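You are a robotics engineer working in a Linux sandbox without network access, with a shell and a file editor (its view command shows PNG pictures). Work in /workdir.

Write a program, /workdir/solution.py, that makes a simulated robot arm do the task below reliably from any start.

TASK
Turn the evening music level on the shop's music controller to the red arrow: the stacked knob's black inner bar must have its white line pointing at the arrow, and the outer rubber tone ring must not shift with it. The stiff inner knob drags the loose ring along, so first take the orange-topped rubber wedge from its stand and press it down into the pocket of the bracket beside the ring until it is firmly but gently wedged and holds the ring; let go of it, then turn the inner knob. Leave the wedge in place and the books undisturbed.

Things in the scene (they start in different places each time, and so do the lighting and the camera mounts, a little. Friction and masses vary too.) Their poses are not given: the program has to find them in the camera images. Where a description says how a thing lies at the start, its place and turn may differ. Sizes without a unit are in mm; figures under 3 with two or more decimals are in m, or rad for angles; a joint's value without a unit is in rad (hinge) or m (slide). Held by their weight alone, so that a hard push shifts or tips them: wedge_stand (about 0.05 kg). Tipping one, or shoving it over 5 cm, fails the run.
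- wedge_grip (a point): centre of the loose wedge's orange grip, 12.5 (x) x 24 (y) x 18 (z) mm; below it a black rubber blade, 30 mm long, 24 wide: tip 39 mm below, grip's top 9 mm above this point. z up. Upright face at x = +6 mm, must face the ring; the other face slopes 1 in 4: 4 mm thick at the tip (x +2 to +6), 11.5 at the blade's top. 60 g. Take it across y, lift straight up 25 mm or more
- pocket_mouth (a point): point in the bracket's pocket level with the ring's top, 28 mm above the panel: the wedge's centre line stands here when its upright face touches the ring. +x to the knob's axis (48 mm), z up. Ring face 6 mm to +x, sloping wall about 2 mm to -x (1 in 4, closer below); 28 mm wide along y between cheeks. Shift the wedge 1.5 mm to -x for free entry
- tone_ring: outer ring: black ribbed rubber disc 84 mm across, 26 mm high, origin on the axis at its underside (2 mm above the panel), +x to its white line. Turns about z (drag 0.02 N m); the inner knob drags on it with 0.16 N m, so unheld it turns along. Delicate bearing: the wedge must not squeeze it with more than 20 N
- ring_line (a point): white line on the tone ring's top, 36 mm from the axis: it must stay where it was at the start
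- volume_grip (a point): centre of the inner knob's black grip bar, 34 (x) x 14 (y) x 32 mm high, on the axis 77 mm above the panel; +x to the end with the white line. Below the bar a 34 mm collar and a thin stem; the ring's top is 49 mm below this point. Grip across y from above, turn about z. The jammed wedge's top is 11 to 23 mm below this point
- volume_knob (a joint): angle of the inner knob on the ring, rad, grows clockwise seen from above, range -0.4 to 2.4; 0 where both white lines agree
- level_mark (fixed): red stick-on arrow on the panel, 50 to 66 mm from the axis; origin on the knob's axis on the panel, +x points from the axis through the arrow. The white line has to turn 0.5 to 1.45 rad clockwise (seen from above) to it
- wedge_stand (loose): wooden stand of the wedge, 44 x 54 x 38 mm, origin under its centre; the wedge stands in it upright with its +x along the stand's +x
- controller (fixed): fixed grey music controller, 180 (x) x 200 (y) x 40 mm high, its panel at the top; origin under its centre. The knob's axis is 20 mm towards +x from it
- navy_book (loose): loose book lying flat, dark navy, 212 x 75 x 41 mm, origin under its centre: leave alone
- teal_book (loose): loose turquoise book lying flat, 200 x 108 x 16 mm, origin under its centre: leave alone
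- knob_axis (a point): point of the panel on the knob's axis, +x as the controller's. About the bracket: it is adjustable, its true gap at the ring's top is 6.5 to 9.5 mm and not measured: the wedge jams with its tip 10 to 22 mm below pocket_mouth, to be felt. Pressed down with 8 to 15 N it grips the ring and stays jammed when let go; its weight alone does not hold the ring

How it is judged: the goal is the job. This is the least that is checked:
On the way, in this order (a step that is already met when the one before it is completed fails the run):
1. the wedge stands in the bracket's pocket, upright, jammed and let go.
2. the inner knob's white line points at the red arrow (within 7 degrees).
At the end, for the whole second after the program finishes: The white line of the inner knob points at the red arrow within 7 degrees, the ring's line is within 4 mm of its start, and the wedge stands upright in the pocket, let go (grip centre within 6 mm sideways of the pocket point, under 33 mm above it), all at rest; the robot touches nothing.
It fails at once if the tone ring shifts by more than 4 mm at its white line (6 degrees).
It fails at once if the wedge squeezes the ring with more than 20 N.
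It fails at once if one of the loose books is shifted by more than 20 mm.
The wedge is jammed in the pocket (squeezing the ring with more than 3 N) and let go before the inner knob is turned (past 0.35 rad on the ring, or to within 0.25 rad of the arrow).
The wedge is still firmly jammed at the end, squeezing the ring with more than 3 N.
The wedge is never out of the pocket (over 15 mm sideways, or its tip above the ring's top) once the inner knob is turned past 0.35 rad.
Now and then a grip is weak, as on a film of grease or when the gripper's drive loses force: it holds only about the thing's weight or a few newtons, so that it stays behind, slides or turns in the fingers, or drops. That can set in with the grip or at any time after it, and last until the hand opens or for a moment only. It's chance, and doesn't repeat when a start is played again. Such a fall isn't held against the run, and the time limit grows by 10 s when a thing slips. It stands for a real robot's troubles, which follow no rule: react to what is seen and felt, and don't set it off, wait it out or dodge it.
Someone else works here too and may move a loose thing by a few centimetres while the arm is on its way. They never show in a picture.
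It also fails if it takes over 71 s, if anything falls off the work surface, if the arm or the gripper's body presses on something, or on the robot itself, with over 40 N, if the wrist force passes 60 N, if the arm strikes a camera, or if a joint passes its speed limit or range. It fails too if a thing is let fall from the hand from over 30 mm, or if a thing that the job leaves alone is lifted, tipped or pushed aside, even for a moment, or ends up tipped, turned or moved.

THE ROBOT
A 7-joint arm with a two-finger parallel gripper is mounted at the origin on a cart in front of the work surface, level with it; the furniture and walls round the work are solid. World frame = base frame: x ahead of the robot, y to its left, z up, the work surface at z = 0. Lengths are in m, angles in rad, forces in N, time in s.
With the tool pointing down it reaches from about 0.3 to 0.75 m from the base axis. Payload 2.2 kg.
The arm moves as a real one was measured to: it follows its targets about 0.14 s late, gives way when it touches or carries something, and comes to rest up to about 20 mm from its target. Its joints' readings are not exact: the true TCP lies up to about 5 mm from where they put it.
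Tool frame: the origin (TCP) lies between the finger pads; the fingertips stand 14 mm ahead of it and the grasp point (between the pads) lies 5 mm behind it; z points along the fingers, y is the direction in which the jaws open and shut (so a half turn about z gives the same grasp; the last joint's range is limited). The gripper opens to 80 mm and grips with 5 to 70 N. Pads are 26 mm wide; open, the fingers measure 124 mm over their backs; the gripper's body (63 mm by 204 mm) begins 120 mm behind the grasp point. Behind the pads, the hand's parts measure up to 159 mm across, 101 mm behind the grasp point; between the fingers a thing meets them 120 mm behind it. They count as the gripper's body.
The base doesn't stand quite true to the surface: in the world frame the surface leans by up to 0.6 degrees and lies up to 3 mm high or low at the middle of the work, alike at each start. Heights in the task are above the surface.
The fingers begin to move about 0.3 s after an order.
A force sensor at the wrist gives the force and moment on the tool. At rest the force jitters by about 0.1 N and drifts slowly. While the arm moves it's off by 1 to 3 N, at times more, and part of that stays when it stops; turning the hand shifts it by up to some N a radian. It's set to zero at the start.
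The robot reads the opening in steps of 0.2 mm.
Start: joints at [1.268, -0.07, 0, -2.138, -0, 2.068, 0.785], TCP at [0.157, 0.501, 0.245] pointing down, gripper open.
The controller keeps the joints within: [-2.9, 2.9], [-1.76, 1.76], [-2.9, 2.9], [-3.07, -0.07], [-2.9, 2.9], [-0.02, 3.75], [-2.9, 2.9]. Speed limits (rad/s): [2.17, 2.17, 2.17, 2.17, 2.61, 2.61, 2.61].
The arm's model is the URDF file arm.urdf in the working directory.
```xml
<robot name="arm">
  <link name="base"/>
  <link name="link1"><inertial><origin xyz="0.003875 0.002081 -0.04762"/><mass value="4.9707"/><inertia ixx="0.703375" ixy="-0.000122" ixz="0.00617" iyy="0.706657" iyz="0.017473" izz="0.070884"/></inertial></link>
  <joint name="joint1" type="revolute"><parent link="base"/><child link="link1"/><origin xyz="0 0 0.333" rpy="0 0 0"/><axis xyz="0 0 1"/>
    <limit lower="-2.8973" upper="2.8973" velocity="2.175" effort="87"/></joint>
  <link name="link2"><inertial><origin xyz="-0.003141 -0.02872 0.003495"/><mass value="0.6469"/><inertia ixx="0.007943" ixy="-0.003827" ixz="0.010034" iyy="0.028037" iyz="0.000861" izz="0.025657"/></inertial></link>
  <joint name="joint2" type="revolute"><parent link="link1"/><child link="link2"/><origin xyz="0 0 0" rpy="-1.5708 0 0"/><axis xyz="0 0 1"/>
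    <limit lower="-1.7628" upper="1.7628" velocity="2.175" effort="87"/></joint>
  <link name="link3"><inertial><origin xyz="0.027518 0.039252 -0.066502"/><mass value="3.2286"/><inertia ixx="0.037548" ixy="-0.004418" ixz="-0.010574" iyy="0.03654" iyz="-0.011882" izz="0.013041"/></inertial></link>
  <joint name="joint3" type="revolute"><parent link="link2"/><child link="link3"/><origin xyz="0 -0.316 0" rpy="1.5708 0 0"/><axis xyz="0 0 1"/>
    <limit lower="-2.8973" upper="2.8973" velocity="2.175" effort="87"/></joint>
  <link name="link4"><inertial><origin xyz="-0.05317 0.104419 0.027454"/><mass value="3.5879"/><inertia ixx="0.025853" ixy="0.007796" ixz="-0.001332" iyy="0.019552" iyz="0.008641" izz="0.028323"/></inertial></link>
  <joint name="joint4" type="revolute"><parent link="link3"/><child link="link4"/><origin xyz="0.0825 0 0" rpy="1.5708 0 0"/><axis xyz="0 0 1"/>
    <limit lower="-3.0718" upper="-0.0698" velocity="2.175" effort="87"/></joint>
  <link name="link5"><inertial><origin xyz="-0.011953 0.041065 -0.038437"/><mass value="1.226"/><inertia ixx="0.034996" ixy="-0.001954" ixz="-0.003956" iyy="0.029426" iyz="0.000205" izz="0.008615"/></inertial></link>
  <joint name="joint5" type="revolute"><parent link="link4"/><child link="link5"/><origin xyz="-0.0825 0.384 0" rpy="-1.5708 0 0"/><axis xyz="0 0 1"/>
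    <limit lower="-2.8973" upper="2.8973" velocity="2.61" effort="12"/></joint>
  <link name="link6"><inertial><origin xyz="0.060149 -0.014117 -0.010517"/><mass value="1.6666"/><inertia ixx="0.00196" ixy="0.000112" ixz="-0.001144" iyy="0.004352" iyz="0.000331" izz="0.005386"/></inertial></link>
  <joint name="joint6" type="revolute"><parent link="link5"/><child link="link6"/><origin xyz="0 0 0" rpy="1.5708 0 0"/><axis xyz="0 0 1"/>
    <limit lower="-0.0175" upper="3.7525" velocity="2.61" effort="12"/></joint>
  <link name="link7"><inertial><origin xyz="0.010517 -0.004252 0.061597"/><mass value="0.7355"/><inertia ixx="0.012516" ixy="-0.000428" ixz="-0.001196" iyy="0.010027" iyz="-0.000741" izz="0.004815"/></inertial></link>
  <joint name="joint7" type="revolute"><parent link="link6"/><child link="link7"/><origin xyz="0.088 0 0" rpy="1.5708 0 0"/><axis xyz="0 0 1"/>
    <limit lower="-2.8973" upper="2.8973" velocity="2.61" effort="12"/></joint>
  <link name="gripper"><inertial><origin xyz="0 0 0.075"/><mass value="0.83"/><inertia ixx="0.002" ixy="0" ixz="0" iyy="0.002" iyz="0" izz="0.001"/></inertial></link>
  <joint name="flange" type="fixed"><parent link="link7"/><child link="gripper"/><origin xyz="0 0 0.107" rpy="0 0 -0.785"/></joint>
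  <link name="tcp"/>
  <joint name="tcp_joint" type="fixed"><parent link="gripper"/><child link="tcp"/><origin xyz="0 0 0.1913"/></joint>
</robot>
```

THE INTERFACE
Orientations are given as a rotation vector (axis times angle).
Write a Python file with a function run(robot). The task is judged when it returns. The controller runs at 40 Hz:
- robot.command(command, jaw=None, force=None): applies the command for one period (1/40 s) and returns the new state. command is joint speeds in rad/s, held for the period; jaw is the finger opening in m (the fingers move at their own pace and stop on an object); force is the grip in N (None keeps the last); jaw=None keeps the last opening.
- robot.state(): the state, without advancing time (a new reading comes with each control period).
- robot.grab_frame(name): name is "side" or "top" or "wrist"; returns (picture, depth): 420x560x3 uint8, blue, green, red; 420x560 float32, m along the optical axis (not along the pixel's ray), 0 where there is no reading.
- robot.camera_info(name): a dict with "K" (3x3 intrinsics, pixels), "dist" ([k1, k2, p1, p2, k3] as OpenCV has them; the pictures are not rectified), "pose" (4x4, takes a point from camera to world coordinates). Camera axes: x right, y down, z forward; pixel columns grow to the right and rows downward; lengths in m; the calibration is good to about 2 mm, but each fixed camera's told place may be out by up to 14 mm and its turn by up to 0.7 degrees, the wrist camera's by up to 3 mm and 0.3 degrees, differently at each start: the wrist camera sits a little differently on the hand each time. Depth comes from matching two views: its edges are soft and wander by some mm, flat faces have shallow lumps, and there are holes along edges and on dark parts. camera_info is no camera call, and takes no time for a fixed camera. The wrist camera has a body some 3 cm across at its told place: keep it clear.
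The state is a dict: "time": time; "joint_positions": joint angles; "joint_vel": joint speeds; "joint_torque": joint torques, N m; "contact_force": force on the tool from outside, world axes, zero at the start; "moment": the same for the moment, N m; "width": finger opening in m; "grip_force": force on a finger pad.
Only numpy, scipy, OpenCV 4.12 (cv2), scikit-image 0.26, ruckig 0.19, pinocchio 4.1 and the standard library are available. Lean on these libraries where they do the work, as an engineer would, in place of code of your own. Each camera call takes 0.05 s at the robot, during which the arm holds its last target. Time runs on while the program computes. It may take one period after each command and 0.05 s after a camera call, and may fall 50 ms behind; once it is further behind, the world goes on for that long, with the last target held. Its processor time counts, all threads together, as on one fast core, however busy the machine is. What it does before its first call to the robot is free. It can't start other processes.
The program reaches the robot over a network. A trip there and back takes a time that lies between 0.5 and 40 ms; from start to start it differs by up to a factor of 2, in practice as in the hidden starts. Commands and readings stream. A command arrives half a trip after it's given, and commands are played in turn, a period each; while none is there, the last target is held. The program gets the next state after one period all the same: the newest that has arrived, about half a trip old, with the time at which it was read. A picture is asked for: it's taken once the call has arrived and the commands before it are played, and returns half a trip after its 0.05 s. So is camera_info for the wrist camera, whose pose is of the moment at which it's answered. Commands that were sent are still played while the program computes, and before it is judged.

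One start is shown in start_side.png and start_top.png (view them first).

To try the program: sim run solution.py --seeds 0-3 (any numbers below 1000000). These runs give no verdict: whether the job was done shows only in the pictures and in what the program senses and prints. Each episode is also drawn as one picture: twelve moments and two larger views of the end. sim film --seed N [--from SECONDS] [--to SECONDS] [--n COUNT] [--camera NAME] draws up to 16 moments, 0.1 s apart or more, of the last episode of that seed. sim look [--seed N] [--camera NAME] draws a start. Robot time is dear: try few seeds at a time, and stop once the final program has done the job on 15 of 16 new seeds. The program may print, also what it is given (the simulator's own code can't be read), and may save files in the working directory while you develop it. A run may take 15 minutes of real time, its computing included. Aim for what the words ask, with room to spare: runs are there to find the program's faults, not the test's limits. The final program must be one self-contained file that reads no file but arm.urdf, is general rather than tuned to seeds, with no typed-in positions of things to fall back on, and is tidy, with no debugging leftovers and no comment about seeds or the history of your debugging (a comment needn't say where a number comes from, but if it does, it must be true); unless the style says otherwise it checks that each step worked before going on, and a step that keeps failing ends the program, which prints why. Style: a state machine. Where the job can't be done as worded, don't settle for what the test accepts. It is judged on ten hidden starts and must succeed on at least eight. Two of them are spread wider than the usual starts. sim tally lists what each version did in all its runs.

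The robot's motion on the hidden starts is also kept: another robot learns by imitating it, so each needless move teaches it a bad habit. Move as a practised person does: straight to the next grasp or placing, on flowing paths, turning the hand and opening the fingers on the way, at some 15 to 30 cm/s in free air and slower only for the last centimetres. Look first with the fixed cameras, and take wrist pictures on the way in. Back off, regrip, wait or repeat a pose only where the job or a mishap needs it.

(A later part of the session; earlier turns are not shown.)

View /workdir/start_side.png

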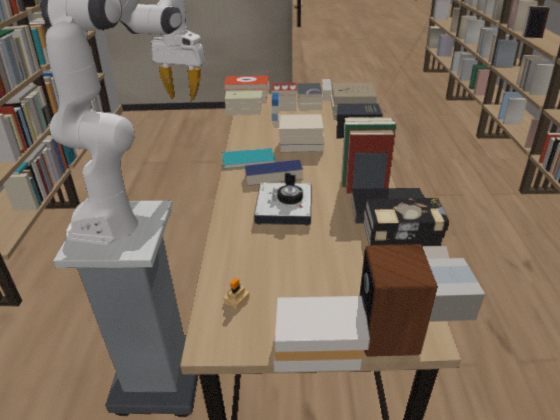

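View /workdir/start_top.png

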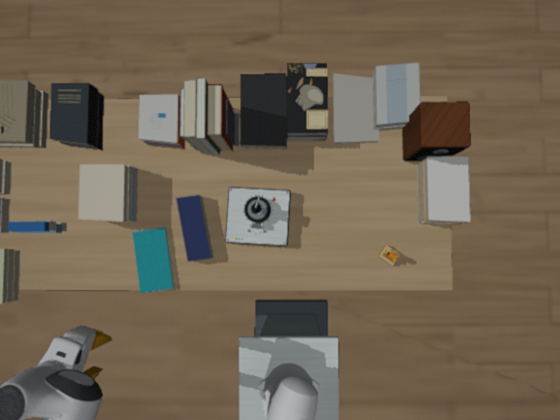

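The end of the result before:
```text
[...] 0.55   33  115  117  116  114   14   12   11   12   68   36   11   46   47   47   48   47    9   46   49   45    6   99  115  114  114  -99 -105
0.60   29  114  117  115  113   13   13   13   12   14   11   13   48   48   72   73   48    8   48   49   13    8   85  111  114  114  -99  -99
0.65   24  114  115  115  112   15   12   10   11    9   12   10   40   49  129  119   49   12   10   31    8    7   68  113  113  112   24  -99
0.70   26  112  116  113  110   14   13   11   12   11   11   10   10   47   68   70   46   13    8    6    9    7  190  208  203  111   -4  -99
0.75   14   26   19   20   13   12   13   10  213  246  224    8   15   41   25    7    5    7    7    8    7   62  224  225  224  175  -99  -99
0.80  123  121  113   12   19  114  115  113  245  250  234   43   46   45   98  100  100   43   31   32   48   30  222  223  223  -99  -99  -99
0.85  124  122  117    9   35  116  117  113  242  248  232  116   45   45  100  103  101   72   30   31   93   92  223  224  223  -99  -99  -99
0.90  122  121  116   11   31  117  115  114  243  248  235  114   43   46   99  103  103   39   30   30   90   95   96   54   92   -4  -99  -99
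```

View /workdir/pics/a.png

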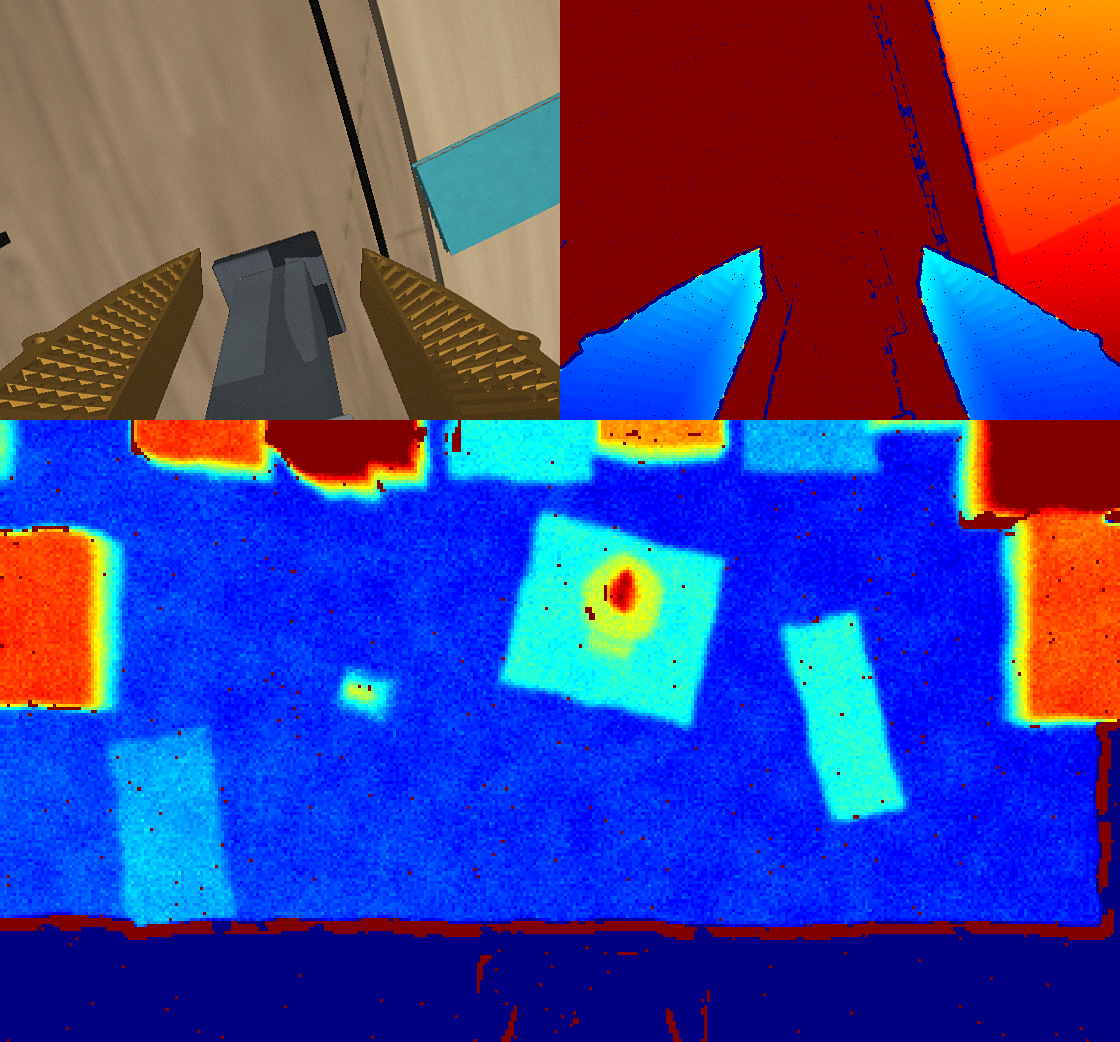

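```bash
cd /workdir; cat > probe.py <<'E'
import numpy as np, pickle, os, cv2, pinocchio as pin
m=pin.buildModelFromUrdf('arm.urdf');D=m.createData();f=m.getFrameId('tcp')
DT=.025
def fk(q):
    pin.framesForwardKinematics(m,D,q);return D.oMf[f].homogeneous.copy()
def Rz(y): return np.array([[np.cos(y),np.sin(y),0],[np.sin(y),-np.cos(y),0],[0,0,-1]])
def ik(q,p,R):
    q=q.copy()
    for _ in range(3):
        T=fk(q);e=np.r_[p-T[:3,3],pin.log3(R@T[:3,:3].T)]
        J=pin.computeFrameJacobian(m,D,q,f,pin.LOCAL_WORLD_ALIGNED)
        J=np.vstack([J,[0,0,1,0,0,0,0]]);q+=np.linalg.solve(J,np.r_[e,-q[2]])
    return q
def cloud(d,ci):
    v,u=np.mgrid[:420,:560]
    p=cv2.undistortPoints(np.stack([u,v],-1).reshape(-1,1,2).astype(np.float32),ci['K'],ci['dist']).reshape(420,560,2)
    P=np.dstack([p,np.ones((420,560))])*d[...,None]
    return P@ci['pose'][:3,:3].T+ci['pose'][:3,3]
def run(robot):
    im,d=robot.grab_frame('top');P=cloud(d,robot.camera_info('top'))
    h=cv2.cvtColor(im,cv2.COLOR_BGR2HSV)
    roi=(P[...,0]>.3)&(P[...,0]<.72)&(abs(P[...,1])<.45)&(d>0)
    w=np.median(P[roi&(h[...,0]>8)&(h[...,0]<22)&(h[...,1]>190)&(h[...,2]>110)&(P[...,2]<.09)],0)
    k=np.median(P[roi&(abs(P[...,1])<.25)&(P[...,2]>.1)&(P[...,2]<.15)&(h[...,2]<80)],0)
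    print(w,k)
    S=dict(q=robot.state()['joint_positions'].copy());T=fk(S['q']);S['x']=np.r_[T[:3,3],np.arctan2(T[1,0],T[0,0])]
    log=[];pics=[]
    def step(x,jaw=None):
        q=ik(S['q'],x[:3],Rz(x[3]));s=robot.command((q-S['q'])/DT,jaw=jaw);S['q']=q;S['x']=x;log.append((x,q,s))
    def go(x,T,jaw=None,wait=.8,pic=True):
        a=S['x'];x=np.array(x);n=int(T/DT)
        for i in range(1,n+1):
            t=i/n;step(a+(x-a)*(10*t**3-15*t**4+6*t**5),jaw)
        for i in range(int(wait/DT)):step(x)
        if pic: pics.append((*robot.grab_frame('wrist'),robot.camera_info('wrist'),robot.state(),x))
    go([w[0],w[1],.17,0],3,.05)
    go([w[0],w[1],.12,0],1)
    go([w[0],w[1],.19,0],1,pic=False,wait=0)
    go([k[0]-.048,k[1],.19,0],2,.024)
    go([k[0]-.048,k[1],.165,0],1,.05)
    go([k[0],k[1],.175,0],1,.035)
    a=S['x'].copy()
    for ax in (0,1,2):
        for sg in (1,-1):
            for i in range(60):
                x=S['x'].copy();x[ax]+=sg*.004*DT;step(x)
    go(a+[0,0,0,-1.2],2)
    i=0
    while os.path.exists(f'd/pr{i}.pkl'): i+=1
    pickle.dump((log,pics),open(f'd/pr{i}.pkl','wb'))
E
sim run probe.py --seeds 0-1; python3 -c "import matplotlib; print(matplotlib.__version__)"
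cat > b.py <<'E'
import pickle,cv2,numpy as np
for i in (0,1):
    log,pics=pickle.load(open(f'd/pr{i}.pkl','rb'))
    I=[p[0] for p in pics]
    cv2.imwrite(f'pics/p{i}.png',np.vstack([np.hstack(I[:3]),np.hstack(I[3:6])]))
E
python3 b.py
```

View /workdir/pics/p0.png

View /workdir/pics/p1.png

```text
seed 0: ran (26.64 s)
  peaks (forces smoothed over 0.04 s; joint_speed as a share of its limit): {'wrist_N': 0.8, 'joint_speed': 0.42}
  printed:
    [0.55066004 0.24071858 0.06652426] [ 0.64321867 -0.02478348  0.11972908]
seed 1: ran (26.67 s)
  peaks (forces smoothed over 0.04 s; joint_speed as a share of its limit): {'wrist_N': 0.81, 'joint_speed': 0.42}
  printed:
    [0.48489351 0.18567494 0.04910444] [0.58840732 0.00503463 0.11916393]
seed 0 drawn, picture: /workdir/pics/film_10_0.png
seed 1 drawn, picture: /workdir/pics/film_10_1.png
2 run
Traceback (most recent call last):
  File "<string>", line 1, in <module>
    import matplotlib; print(matplotlib.__version__)
    ^^^^^^^^^^^^^^^^^
ModuleNotFoundError: No module named 'matplotlib'
```

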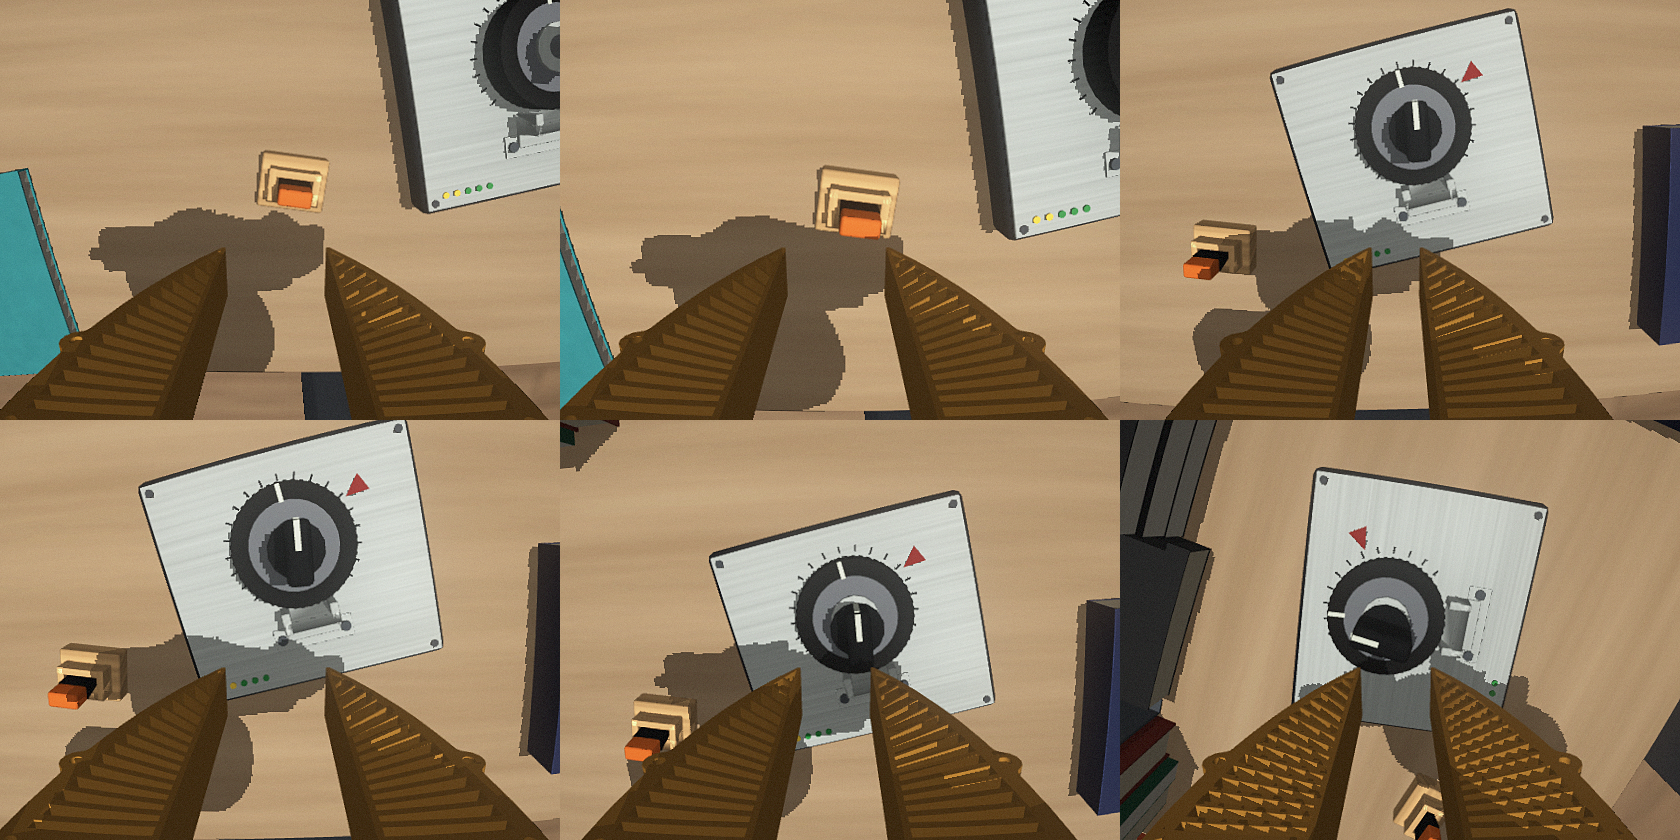

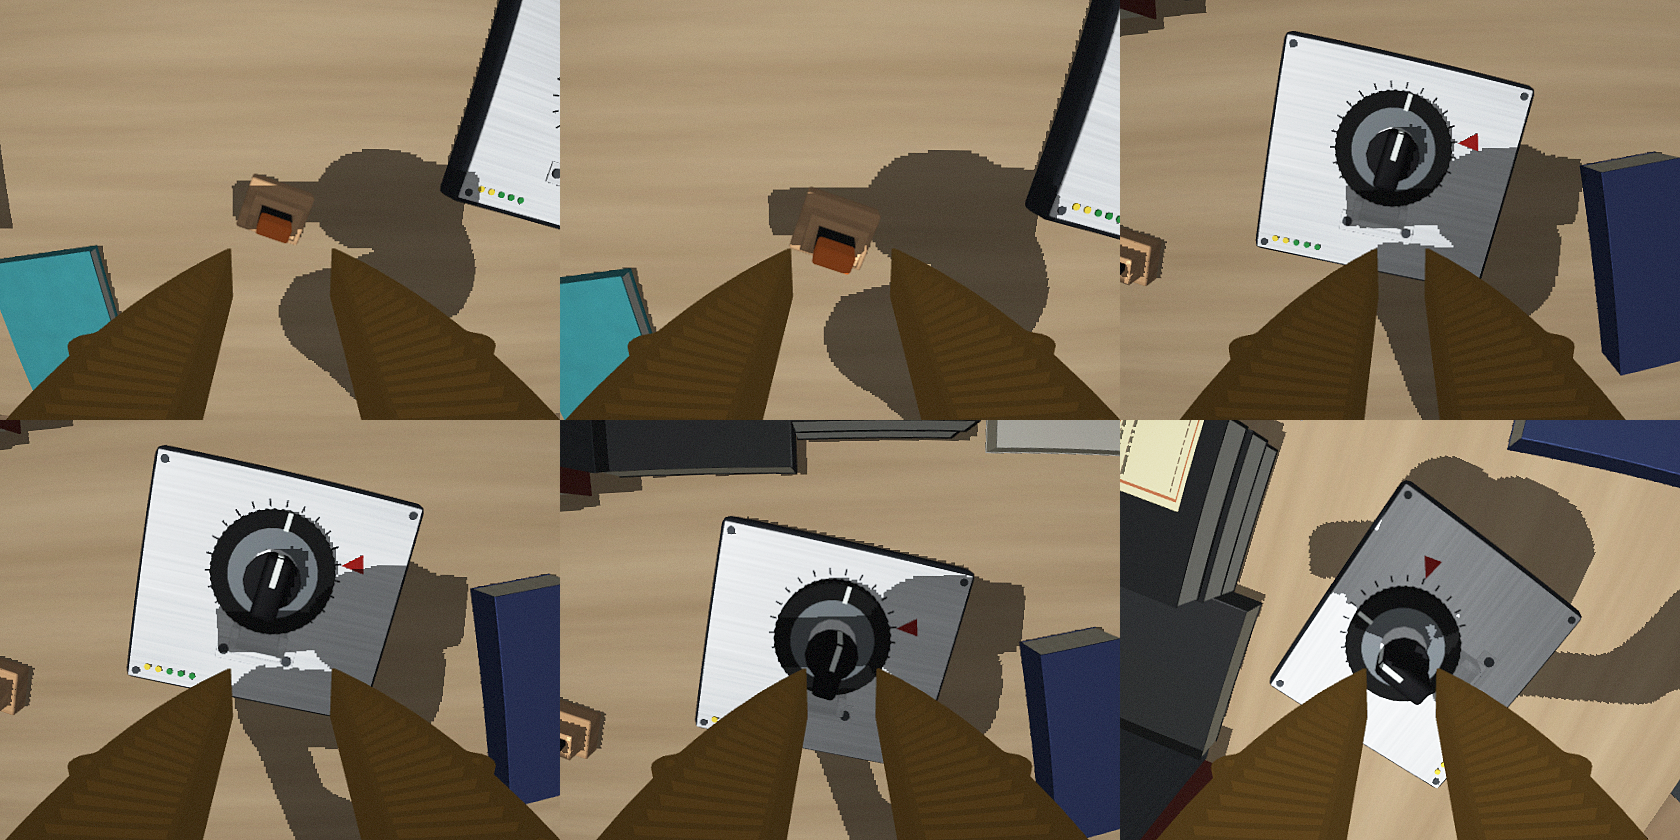

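```bash
cd /workdir; cat > c.py <<'E'
import pickle,cv2,numpy as np
from probe import *
np.set_printoptions(precision=1,suppress=True,linewidth=200)
log,pics=pickle.load(open('d/pr0.pkl','rb'))
for x,q,s in log[::8]:
    T=fk(s['joint_positions'])
    e=pin.log3(T[:3,:3]@Rz(x[3]).T)
    print('%.2f'%s['time'],x[:3]*1e3,(T[:3,3]-x[:3])*1e3,e*1e3,(s['joint_positions']-q)*1e3,s['contact_force'],'%.1f'%(s['width']*1e3))
R=[]
for i in (0,1):
    log,pics=pickle.load(open(f'd/pr{i}.pkl','rb'))
    for k,(u,v) in ((1,(290,220)),(3,(290,150))):
        im,d,ci,s,x=pics[k];P=cloud(d,ci)
        z=cv2.applyColorMap(np.clip((P[...,2])/.14*255,0,255).astype(np.uint8),cv2.COLORMAP_JET);z[d==0]=0
        r=60 if k==1 else 100
        R.append(np.vstack([cv2.resize(a[v-r:v+r,u-r:u+r],(480,480),interpolation=cv2.INTER_NEAREST) for a in (im,z)]))
cv2.imwrite('pics/a.png',np.hstack(R))
E
python3 c.py
```

View /workdir/pics/a.png

```text
0.08 [156.4 500.6 244.6] [-0.  0. -0.] [-1.1  0.3  0. ] [ 0.   0.9  0.   1.3  0.  -1.5 -0. ] [-0.1  0.2 -0.1] 80.5
0.28 [157.6 499.5 244.3] [-1.2  1.2  0.3] [-1.1  0.3  4.8] [ 2.9  2.9  0.   4.4  0.  -2.6 -1.8] [ 0.1 -0.   0.1] 80.5
0.48 [163.9 493.5 242.9] [-6.4  6.   0.9] [-2.8  0.9 26.2] [ 15.3  12.8  -0.2  17.7   0.   -7.9 -11. ] [-0.2  0.5  0.2] 73.6
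0.68 [177.6 480.3 239.8] [-11.5  13.    0.3] [-10.2   3.9  57.7] [ 30.7  33.2  -1.4  41.4   0.  -19.  -28.4] [-0.3  0.8 -0.4] 54.1
0.88 [199.6 459.2 234.8] [-15.8  21.2  -1. ] [-18.9   8.4  84.7] [ 47.4  57.8  -2.9  67.5   0.  -30.3 -40.2] [-0.9  0.5 -0.1] 50.1
1.08 [229.4 430.6 228. ] [-19.8  27.9  -0.3] [-20.7  11.4 108.3] [ 65.1  67.3  -4.5  79.2   0.  -35.5 -47.7] [-1.6  0.4  0.5] 50.1
1.28 [265.4 396.1 219.9] [-23.   31.5   1.5] [-19.3  13.5 126.9] [ 80.7  60.7  -6.2  75.5   0.  -38.3 -52.4] [-1.   0.4  0.5] 50.1
1.48 [305.3 357.9 210.8] [-25.1  32.6   2.6] [-16.6  15.2 138.6] [ 91.1  44.8  -7.6  60.4   0.  -38.  -55. ] [-1.2 -0.   0.5] 50.1
1.68 [346.2 318.7 201.5] [-25.8  31.4   2.7] [-13.4  16.1 142.1] [ 93.5  24.8  -8.3  39.1   0.  -35.2 -56.7] [-2.5 -0.3 -0.2] 50.1
1.88 [385.3 281.2 192.6] [-26.3  26.9   4.9] [ -8.2  13.2 136.7] [ 86.9  -6.3  -8.6  10.5   0.  -32.2 -58.3] [-3.4  0.1  1.1] 50.1
2.08 [420.  247.9 184.8] [-26.6  20.5   8.4] [ -2.5   6.7 123.2] [ 73.6 -39.9  -8.7 -19.1   0.  -27.8 -58.2] [-2.4  0.2  0.4] 50.1
2.28 [447.9 221.1 178.4] [-26.5  13.2   5.5] [ -0.9   4.2 103.3] [ 57.2 -54.6  -8.7 -46.1   0.  -12.7 -54.8] [-3.1 -0.4  0.6] 50.1
2.48 [467.9 202.  173.9] [-22.2   7.5   2.8] [-1.3  5.  79.3] [ 40.2 -49.2  -8.7 -48.9   0.   -5.4 -47.7] [-3.8 -0.3 -0.6] 50.1
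2.68 [479.6 190.7 171.2] [-15.7   2.5   0.9] [-2.   6.4 54.5] [ 24.6 -34.6  -8.7 -37.7   0.   -3.6 -38.5] [-4.3 -0.9  0.4] 50.1
2.88 [484.3 186.2 170.1] [-9.9 -1.6 -0.8] [-2.7  7.9 33.3] [ 12.8 -20.4  -8.7 -25.2   0.   -3.5 -29.2] [-5.1  0.   0.1] 50.1
3.08 [484.9 185.7 170. ] [-6.7 -3.3 -1.5] [-2.9  8.2 21. ] [  7.4 -12.4  -8.7 -17.6   0.   -3.6 -22.3] [-4.6 -0.2 -0. ] 50.1
3.28 [484.9 185.7 170. ] [-6.3 -3.2 -1.4] [-2.8  7.8 18.3] [  7.2 -11.7  -8.7 -16.3   0.   -3.6 -19.8] [-4.9  0.3  0. ] 50.1
3.48 [484.9 185.7 170. ] [-6.3 -3.2 -1.4] [-2.7  7.7 17.9] [  7.2 -11.7  -8.7 -16.3   0.   -3.6 -19.4] [-4.9  0.3  0.1] 50.1
3.68 [484.9 185.7 170. ] [-6.3 -3.2 -1.4] [-2.8  7.7 17.9] [  7.2 -11.7  -8.7 -16.3   0.   -3.6 -19.3] [-4.8  0.1  0.2] 50.1
3.97 [484.9 185.7 170. ] [-6.3 -3.2 -1.4] [-2.8  7.7 17.9] [  7.3 -11.7  -8.7 -16.3   0.   -3.6 -19.3] [-4.7  0.1  0.1] 50.1
4.17 [484.9 185.7 166.1] [-6.3 -3.2  2.5] [-2.8  7.8 17.9] [  7.2 -17.3  -8.7 -12.1   0.  -13.5 -19.3] [-5.3  0.1 -0. ] 50.1
4.37 [484.9 185.7 151.9] [-4.8 -2.6 13.2] [-2.3  6.4 17.9] [  7.2 -30.6  -8.7   2.    0.  -39.3 -19.3] [-4.9 -0.3  1.1] 50.1
4.57 [484.9 185.7 133.8] [-2.1 -1.6 17.6] [-2.4  5.8 17.9] [  7.2 -31.6  -8.7  13.5   0.  -51.3 -19.3] [-4.4  0.1  0.5] 50.1
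4.77 [484.9 185.7 122. ] [-1.5 -1.5  9.6] [-3.9  8.9 17.9] [  7.3 -15.9  -8.7  11.    0.  -36.6 -19.3] [-4.7  0.1 -0.3] 50.1
4.97 [484.9 185.7 120. ] [-1.4 -1.5  0.1] [-5.2 12.  17.9] [  7.2   3.2  -8.7   8.2   0.  -18.1 -19.3] [-5.  -0.4 -0.5] 50.1
5.17 [484.9 185.7 120. ] [-1.1 -1.4 -1.1] [-5.2 11.9 17.9] [  7.2   6.   -8.7   8.2   0.  -15.1 -19.3] [-4.9  0.1  0.2] 50.1
5.37 [484.9 185.7 120. ] [-1.  -1.3 -1. ] [-5.1 11.6 17.9] [  7.2   6.   -8.7   8.2   0.  -14.8 -19.3] [-4.8  0.2  0.5] 50.1
5.57 [484.9 185.7 120. ] [-1.  -1.3 -1. ] [-5.1 11.6 17.9] [  7.2   6.   -8.7   8.2   0.  -14.8 -19.3] [-4.9  0.3  0.5] 50.1
5.85 [484.9 185.7 120. ] [-1.  -1.3 -1. ] [-5.1 11.6 17.9] [  7.2   6.   -8.7   8.2   0.  -14.8 -19.3] [-4.9  0.2  0.3] 50.1
6.05 [484.9 185.7 125.5] [-1.  -1.3 -6.5] [-5.1 11.6 17.9] [  7.3  15.9  -8.7   4.3   0.   -1.  -19.3] [-4.9  0.4  0.2] 50.1
6.25 [484.9 185.7 145.3] [  0.5  -0.8 -24.5] [-3.7  7.9 17.9] [  7.2  47.8  -8.7  -9.3   0.   48.4 -19.3] [-5.   0.5 -0.2] 50.1
6.45 [484.9 185.7 170.7] [  3.4   0.4 -33. ] [-1.9  3.6 17.9] [  7.2  62.9  -8.7 -15.6   0.   74.5 -19.3] [-4.4 -0.1 -1. ] 50.1
6.65 [484.9 185.7 187.2] [  4.3   0.8 -21.7] [-0.1 -0.3 17.8] [  7.2  42.1  -8.7  -9.8   0.   52.1 -19.3] [-5.  -0.4  0.4] 50.1
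6.85 [484.9 185.7 190. ] [ 3.6  0.6 -7.7] [ 1.9 -4.7 17.8] [  7.3  16.7  -8.7  -2.7   0.   24.5 -19.3] [-5.   0.3  0.4] 50.1
7.05 [485.6 183.5 190. ] [ 2.4  2.5 -6.1] [ 1.8 -4.4 17.8] [ 11.6  13.5  -8.7  -2.    0.   20.2 -15. ] [-4.7 -0.1 -0.5] 50.1
7.25 [488.7 173.4 190. ] [ 0.1 10.1 -6.2] [ 1.6 -3.9 12.8] [26.9 15.1 -8.7 -0.1  0.  19.3  5.4] [-5.3  0.3 -0.2] 43.0
7.45 [494.9 153.2 190. ] [-2.2 19.1 -6.2] [ 1.4 -3.6 -4.4] [44.9 16.5 -8.7  1.6  0.  18.7 40.6] [-4.9  0.7  0.5] 25.5
7.65 [503.7 124.4 190. ] [-3.6 25.  -6.2] [ 1.2 -3.6 -9.1] [56.8 14.2 -8.7 -1.2  0.  19.1 57.2] [-5.4 -0.2  0.1] 24.0
7.85 [514.   91.1 190. ] [-5.4 26.4 -6.2] [  1.   -3.6 -10.3] [ 60.2   5.3  -8.7 -11.9   0.   21.   61.8] [-5.7  0.9 -0.1] 24.0
8.05 [524.   58.5 190. ] [-7.8 24.  -5.4] [  1.   -5.5 -11.1] [ 56.   -9.6  -8.7 -28.3   0.   24.3  58.4] [-5.7  1.  -0.8] 24.0
8.25 [532.3  31.6 190. ] [-8.8 18.8 -2.5] [  1.2 -10.7 -11.7] [ 45.4 -25.2  -8.7 -40.7   0.   26.4  48.4] [-5.8 -0.1 -0.1] 24.0
8.45 [537.7  13.8 190. ] [-7.6 11.8 -1.4] [  0.7 -12.5 -12.2] [ 31.3 -27.7  -8.7 -41.3   0.   26.2  34.8] [-4.5 -0.1 -0.3] 24.0
8.65 [540.1   6.1 190. ] [-4.9  4.9 -2.2] [  0.2 -11.6 -12.4] [ 17.9 -19.3  -8.7 -33.2   0.   25.6  21.6] [-5.2 -0.2 -0.2] 24.0
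8.85 [540.4   5.  190. ] [-2.8  1.  -2.9] [  0.  -10.5 -12.1] [ 10.6 -11.7  -8.7 -25.4   0.   24.2  14.1] [-4.9 -0.1 -0. ] 24.0
9.05 [540.4   5.  190. ] [-2.3  0.9 -2.9] [ -0.  -10.2 -11.9] [ 10.4 -10.4  -8.7 -23.5   0.   23.4  13.7] [-5.1  0.1 -0.1] 24.0
9.25 [540.4   5.  190. ] [-2.3  0.9 -2.8] [ -0.  -10.2 -11.9] [ 10.4 -10.4  -8.7 -23.4   0.   23.2  13.6] [-4.9  0.3 -0. ] 24.0
9.45 [540.4   5.  190. ] [-2.3  0.9 -2.8] [ -0.  -10.2 -11.9] [ 10.4 -10.4  -8.7 -23.4   0.   23.2  13.6] [-5.2 -0.   0.2] 24.0
9.73 [540.4   5.  190. ] [-2.3  0.9 -2.8] [ -0.  -10.2 -11.9] [ 10.4 -10.4  -8.7 -23.4   0.   23.2  13.6] [-5.2  0.1  0.1] 24.0
9.93 [540.4   5.  188. ] [-2.3  0.9 -0.9] [ -0.  -10.1 -11.9] [ 10.4 -12.8  -8.7 -21.    0.   18.3  13.6] [-4.9  0.4  0.1] 24.0
10.13 [540.4   5.  181. ] [-2.8  0.9  4.5] [ -0.1  -7.  -11.9] [ 10.4 -18.7  -8.7 -12.7   0.    1.   13.6] [-5.   0.   0.4] 30.9
10.33 [540.4   5.  171.9] [-4.4  0.8  7.4] [ -0.4   4.1 -11.9] [ 10.4 -19.2  -8.7  -2.5   0.  -20.8  13.6] [-4.8 -0.1 -0.1] 48.4
10.53 [540.4   5.  166. ] [-3.4  0.8  5. ] [ -0.6   9.1 -11.9] [ 10.4 -10.   -8.7   3.7   0.  -22.8  13.6] [-4.9 -0.1 -0.5] 49.9
10.73 [540.4   5.  165. ] [-2.5  0.8  0.3] [ -0.8  11.3 -11.9] [ 10.4   0.7  -8.7   4.7   0.  -15.3  13.6] [-5.  -0.1 -0.2] 50.1
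10.93 [540.4   5.  165. ] [-2.3  0.8 -0.4] [ -0.8  11.6 -11.9] [ 10.4   2.4  -8.7   4.7   0.  -13.9  13.6] [-5.1 -0.1  0.1] 50.1
11.13 [540.4   5.  165. ] [-2.3  0.8 -0.4] [ -0.8  11.4 -11.9] [ 10.4   2.4  -8.7   4.7   0.  -13.7  13.6] [-4.9  0.1  0.4] 50.1
11.33 [540.4   5.  165. ] [-2.3  0.8 -0.4] [ -0.8  11.4 -11.9] [ 10.4   2.4  -8.7   4.7   0.  -13.7  13.6] [-4.9  0.1  0.1] 50.1
11.62 [540.4   5.  165. ] [-2.3  0.8 -0.4] [ -0.8  11.4 -11.9] [ 10.4   2.4  -8.7   4.7   0.  -13.7  13.6] [-5.   0.1 -0.1] 50.1
11.82 [544.2   5.  165.8] [-6.   0.8 -1.2] [ -0.8  11.2 -11.9] [10.5 -6.9 -8.7 -9.7  0.  -8.5 13.7] [-4.8 -0.1 -0. ] 50.1
12.02 [557.8   5.  168.6] [-17.6   0.9  -3.1] [ -0.7   8.  -11.9] [ 10.7 -38.7  -8.7 -57.6   0.   11.   13.9] [-4.9 -0.3 -0.2] 43.0
12.22 [575.2   5.  172.2] [-20.9   1.   -2.4] [ -0.7  -7.2 -11.8] [ 11.  -59.9  -8.7 -88.9   0.   36.1  14.1] [-4.8  0.3  0.7] 35.1
12.42 [586.5   5.  174.6] [-14.4   1.1  -2.2] [ -0.9 -13.  -11.6] [ 11.2 -46.8  -8.7 -73.3   0.   39.5  14.2] [-5.1 -0.4  0.8] 34.9
12.62 [588.4   5.  175. ] [-4.9  1.3 -2.7] [ -1.3 -11.2 -11.5] [ 11.2 -18.5  -8.7 -35.9   0.   28.6  14.1] [-4.5  0.1  0.4] 34.9
12.82 [588.4   5.  175. ] [-2.   1.3 -3.5] [ -1.4  -9.4 -11.5] [ 11.2  -8.2  -8.7 -23.3   0.   24.5  14.1] [-4.9  0.2 -0. ] 34.9
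13.02 [588.4   5.  175. ] [-2.   1.3 -3.3] [ -1.4  -9.2 -11.5] [ 11.2  -8.1  -8.7 -22.5   0.   23.5  14.1] [-5.1 -0.1 -0. ] 34.9
13.22 [588.4   5.  175. ] [-2.   1.3 -3.2] [ -1.4  -9.1 -11.5] [ 11.2  -8.1  -8.7 -22.4   0.   23.5  14.1] [-4.9 -0.2  0.2] 34.9
13.51 [588.5   5.  175. ] [-2.1  1.3 -3.2] [ -1.4  -9.1 -11.5] [ 11.2  -8.3  -8.7 -22.8   0.   23.6  14.1] [-5.3  0.2  0.3] 34.9
13.71 [589.3   5.  175. ] [-2.8  1.3 -3.1] [ -1.4  -9.2 -11.5] [ 11.2 -10.6  -8.7 -25.6   0.   24.2  14.2] [-5.2  0.  -0.1] 34.9
13.91 [590.1   5.  175. ] [-3.2  1.3 -2.6] [ -1.4  -9.6 -11.5] [ 11.2 -12.8  -8.7 -27.4   0.   24.2  14.2] [-5.  -0.  -0.1] 34.9
14.11 [590.9   5.  175. ] [-3.5  1.3 -2.2] [ -1.4 -10.  -11.5] [ 11.2 -14.3  -8.7 -28.5   0.   24.1  14.2] [-5.1  0.   0.1] 34.9
14.31 [591.7   5.  175. ] [-3.6  1.3 -2.3] [ -1.4 -10.  -11.5] [ 11.2 -14.5  -8.7 -28.8   0.   24.3  14.2] [-5.   0.2  0.1] 34.9
14.51 [592.5   5.  175. ] [-3.5  1.3 -2.4] [ -1.4  -9.9 -11.5] [ 11.2 -14.2  -8.7 -28.8   0.   24.4  14.2] [-5.1  0.4 -0.2] 34.9
14.71 [593.3   5.  175. ] [-3.5  1.3 -2.4] [ -1.4  -9.9 -11.5] [ 11.3 -14.2  -8.7 -28.7   0.   24.4  14.2] [-5.1  0.2 -0.1] 34.9
14.91 [594.1   5.  175. ] [-3.5  1.3 -2.4] [ -1.5  -9.8 -11.5] [ 11.3 -14.2  -8.7 -28.8   0.   24.4  14.2] [-5.3  0.1  0.1] 34.9
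15.11 [593.9   5.  175. ] [-2.6  1.3 -2.4] [ -1.5  -9.8 -11.5] [ 11.3 -11.5  -8.7 -25.1   0.   23.4  14.2] [-5.1 -0.2 -0.2] 34.9
15.31 [593.1   5.  175. ] [-1.8  1.3 -2.5] [ -1.5  -9.5 -11.5] [ 11.3  -8.9  -8.7 -21.6   0.   22.2  14.2] [-5.1  0.1 -0.1] 34.9
15.51 [592.3   5.  175. ] [-1.   1.3 -2.5] [ -1.5  -9.3 -11.5] [ 11.2  -6.6  -8.7 -18.4   0.   21.1  14.2] [-5.2  0.2  0.1] 34.9
15.71 [591.5   5.  175. ] [-0.3  1.3 -2.5] [ -1.5  -9.  -11.5] [ 11.2  -4.4  -8.7 -15.3   0.   19.9  14.2] [-5.5  0.1 -0.2] 34.9
15.91 [590.7   5.  175. ] [ 0.4  1.3 -2.5] [ -1.5  -8.8 -11.5] [ 11.2  -2.1  -8.7 -12.2   0.   18.8  14.2] [-5.2  0.4 -0.1] 34.9
16.11 [589.9   5.  175. ] [ 1.1  1.3 -2.6] [ -1.5  -8.5 -11.5] [11.2  0.2 -8.7 -9.   0.  17.7 14.2] [-5.4 -0.4 -0. ] 34.9
16.31 [589.1   5.  175. ] [ 1.9  1.3 -2.6] [ -1.5  -8.3 -11.5] [11.2  2.4 -8.7 -5.9  0.  16.5 14.2] [-5.3 -0.  -0. ] 34.9
16.51 [588.4   5.1 175. ] [ 2.5  1.2 -2.6] [ -1.5  -8.  -11.5] [11.   4.4 -8.7 -3.2  0.  15.5 14. ] [-5.3 -0.2 -0.1] 34.9
16.71 [588.4   5.9 175. ] [ 2.4  0.4 -2.6] [ -1.5  -7.9 -11.5] [ 9.7  4.4 -8.7 -3.2  0.  15.4 12.6] [-5.2  0.1 -0.3] 34.9
16.91 [588.4   6.7 175. ] [ 2.4 -0.4 -2.6] [ -1.5  -7.9 -11.5] [ 8.3  4.3 -8.7 -3.2  0.  15.4 11.3] [-5.4 -0.1 -0.2] 34.9
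17.11 [588.4   7.5 175. ] [ 2.4 -1.2 -2.6] [ -1.5  -7.9 -11.5] [ 6.9  4.3 -8.7 -3.3  0.  15.4  9.9] [-5.4 -0.1  0.2] 34.9
17.31 [588.4   8.3 175. ] [ 2.4 -1.9 -2.6] [ -1.5  -7.9 -11.4] [ 5.6  4.3 -8.6 -3.3  0.  15.4  8.5] [-5.1  0.1 -0.2] 34.9
17.51 [588.4   9.1 175. ] [ 2.4 -2.2 -2.6] [ -1.3  -7.9 -10.6] [ 4.2  4.2 -7.8 -3.3  0.  15.4  7.2] [-5.1  0.  -0.4] 34.9
17.71 [588.4   9.9 175. ] [ 2.4 -2.4 -2.6] [-1.1 -7.9 -9.6] [ 2.9  4.2 -6.7 -3.4  0.  15.4  5.8] [-5.2  0.1 -0.2] 34.9
17.91 [588.4  10.7 175. ] [ 2.4 -2.6 -2.6] [-0.9 -7.8 -8.7] [ 1.5  4.2 -5.8 -3.5  0.  15.4  4.5] [-4.9  0.1  0.1] 34.9
18.11 [588.4  10.5 175. ] [ 2.4 -1.9 -2.6] [-0.8 -7.8 -7.9] [ 1.8  4.2 -5.  -3.4  0.  15.4  4.8] [-5.   0.3  0. ] 34.9
18.31 [588.4   9.7 175. ] [ 2.4 -1.1 -2.6] [-0.8 -7.8 -7.8] [ 3.2  4.2 -5.  -3.4  0.  15.4  6.2] [-5.  -0.2  0. ] 34.9
18.51 [588.4   8.9 175. ] [ 2.4 -0.3 -2.6] [-0.8 -7.8 -7.8] [ 4.6  4.2 -5.  -3.3  0.  15.4  7.5] [-5.2 -0.1  0. ] 34.9
18.71 [588.4   8.1 175. ] [ 2.4  0.5 -2.6] [-0.8 -7.8 -7.8] [ 5.9  4.3 -5.  -3.3  0.  15.4  8.9] [-5.2 -0.2 -0. ] 34.9
18.91 [588.4   7.3 175. ] [ 2.4  1.3 -2.6] [-0.8 -7.8 -7.8] [ 7.3  4.3 -5.  -3.2  0.  15.4 10.2] [-5.  -0.1 -0.1] 34.9
19.11 [588.4   6.5 175. ] [ 2.4  2.1 -2.6] [-0.8 -7.8 -7.8] [ 8.6  4.3 -5.  -3.2  0.  15.4 11.6] [-5.4 -0.2  0.1] 34.9
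19.31 [588.4   5.7 175. ] [ 2.4  2.7 -2.6] [-0.8 -7.8 -8.2] [ 9.7  4.4 -5.  -3.2  0.  15.4 13. ] [-4.8 -0.2  0.1] 34.9
19.51 [588.4   5.  175.1] [ 2.4  2.6 -2.7] [-0.8 -7.8 -9.5] [ 9.6  4.5 -5.  -3.3  0.  15.6 14.1] [-4.9 -0.   0.1] 34.9
19.71 [588.4   5.  175.9] [ 2.4  2.1 -3.5] [ -0.8  -7.7 -10.4] [ 8.6  5.5 -5.  -4.1  0.  17.3 14.1] [-5.2 -0.1  0. ] 34.9
19.91 [588.4   5.  176.7] [ 2.3  2.  -4.4] [ -0.8  -7.3 -10.5] [ 8.5  6.4 -5.  -5.   0.  18.8 14.1] [-5.1 -0.3 -0.2] 34.9
20.11 [588.4   5.  177.5] [ 2.2  2.  -5.2] [ -0.8  -7.  -10.5] [ 8.5  7.4 -5.  -5.9  0.  20.2 14.1] [-5.  0. -0.] 34.9
20.31 [588.4   5.  178.3] [ 2.1  2.  -6. ] [ -0.8  -6.6 -10.5] [ 8.5  8.3 -5.  -6.8  0.  21.7 14.1] [-5.1 -0.  -0.1] 34.9
20.51 [588.4   5.  179.1] [ 1.9  2.  -6.9] [ -0.8  -6.2 -10.5] [ 8.5  9.3 -5.  -7.7  0.  23.2 14.1] [-4.9  0.1 -0.2] 34.9
20.71 [588.4   5.  179.9] [ 1.8  2.  -7.7] [ -0.8  -5.9 -10.5] [ 8.5 10.2 -5.  -8.6  0.  24.7 14.1] [-4.9 -0.1 -0.3] 34.9
20.91 [588.4   5.  180.7] [ 1.8  2.  -8.3] [ -0.8  -5.5 -10.5] [ 8.5 11.2 -5.  -9.   0.  25.6 14.1] [-5.2 -0.3 -0.2] 34.9
21.11 [588.4   5.  180.5] [ 2.   2.  -7.6] [ -0.8  -5.4 -10.5] [ 8.5 10.9 -5.  -7.2  0.  23.6 14.1] [-5.1 -0.3 -0.1] 34.9
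21.31 [588.4   5.  179.7] [ 2.1  2.  -6.8] [ -0.8  -5.5 -10.5] [ 8.5 10.  -5.  -6.2  0.  21.7 14.1] [-5.  -0.3  0.1] 34.9
21.51 [588.4   5.  178.9] [ 2.1  2.  -6. ] [ -0.8  -5.5 -10.5] [ 8.5  9.  -5.  -5.3  0.  19.9 14.1] [-5.  -0.3 -0.1] 34.9
21.71 [588.4   5.  178.1] [ 2.1  2.  -5.2] [ -0.8  -5.5 -10.5] [ 8.5  8.1 -5.  -4.4  0.  18.  14.1] [-5.1 -0.1 -0. ] 34.9
21.91 [588.4   5.  177.3] [ 2.1  2.  -4.4] [ -0.8  -5.5 -10.5] [ 8.5  7.1 -5.  -3.5  0.  16.2 14.1] [-5.1 -0.2 -0.2] 34.9
22.11 [588.4   5.  176.5] [ 2.1  2.  -3.6] [ -0.8  -5.5 -10.5] [ 8.5  6.2 -5.  -2.6  0.  14.3 14.1] [-5.  -0.  -0.2] 34.9
22.31 [588.4   5.  175.7] [ 2.1  2.  -2.8] [ -0.8  -5.5 -10.5] [ 8.5  5.2 -5.  -1.8  0.  12.5 14.1] [-5.  -0.1 -0.2] 34.9
22.51 [588.4   5.  175. ] [ 2.1  2.  -2.1] [ -0.8  -5.5 -10.5] [ 8.5  4.4 -5.  -1.   0.  10.9 14.1] [-5.1 -0.  -0.1] 34.9
22.71 [588.4   5.  175. ] [ 2.1  2.  -2.1] [-0.9 -5.5  3.8] [ 8.5  4.4 -5.  -1.   0.  10.9 -0.2] [-5.  -0.1 -0.1] 34.9
22.91 [588.4   5.  175. ] [ 2.1  1.2 -2.1] [-1.  -5.5 62.7] [  7.2   4.4  -5.   -1.    0.   10.9 -60.4] [-4.8  0.2  0. ] 34.9
23.11 [588.4   5.  175. ] [ 2.1  0.5 -2.1] [ -1.2  -5.4 119.9] [   6.     4.4   -5.    -1.     0.    10.9 -118.7] [-5.5  0.5 -0.6] 34.9
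23.31 [588.4   5.  175. ] [ 2.1  0.5 -2.1] [ -1.3  -5.4 164.5] [   6.     4.4   -5.    -1.     0.    10.9 -163.4] [-5.8  0.5  0.2] 34.9
23.51 [588.4   5.  175. ] [ 2.1  0.5 -2.1] [ -1.4  -5.4 188.7] [   6.     4.4   -5.    -1.     0.    10.9 -187.6] [-5.8  1.2 -0.3] 34.9
23.71 [588.4   5.  175. ] [ 2.1  0.5 -2.1] [ -1.4  -5.4 186.8] [   6.     4.4   -5.    -1.     0.    10.9 -185.6] [-6.5  2.1 -0.2] 34.9
23.91 [588.4   5.  175. ] [ 2.1  0.5 -2.1] [ -1.3  -5.4 159.2] [   6.     4.4   -5.    -1.     0.    10.9 -158.1] [-7.   3.2 -0. ] 34.9
24.11 [588.4   5.  175. ] [ 2.1  0.5 -2.1] [ -1.2  -5.5 113.2] [   6.     4.4   -5.    -1.     0.    10.9 -112.1] [-6.8  4.   0. ] 34.9
24.31 [588.4   5.  175. ] [ 2.1  0.5 -2.1] [-1.1 -5.5 62.7] [  6.    4.4  -5.   -1.    0.   10.9 -61.6] [-6.4  4.   0.1] 34.9
24.51 [588.4   5.  175. ] [ 2.1  0.5 -2.1] [-1.  -5.5 28.4] [  6.    4.4  -5.   -1.    0.   10.9 -27.2] [-6.3  4.6 -0.2] 34.9
24.71 [588.4   5.  175. ] [ 2.1  0.5 -2.1] [-0.9 -5.5 20.3] [  6.    4.4  -5.   -1.    0.   10.9 -19.2] [-6.7  4.5 -0.3] 34.9
24.91 [588.4   5.  175. ] [ 2.1  0.5 -2.1] [-0.9 -5.5 19.2] [  6.    4.4  -5.   -1.    0.   10.9 -18. ] [-6.6  4.5 -0.1] 34.9
25.11 [588.4   5.  175. ] [ 2.1  0.5 -2.1] [-0.9 -5.5 19. ] [  6.    4.4  -5.   -1.    0.   10.9 -17.9] [-6.5  4.5  0. ] 34.9
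```

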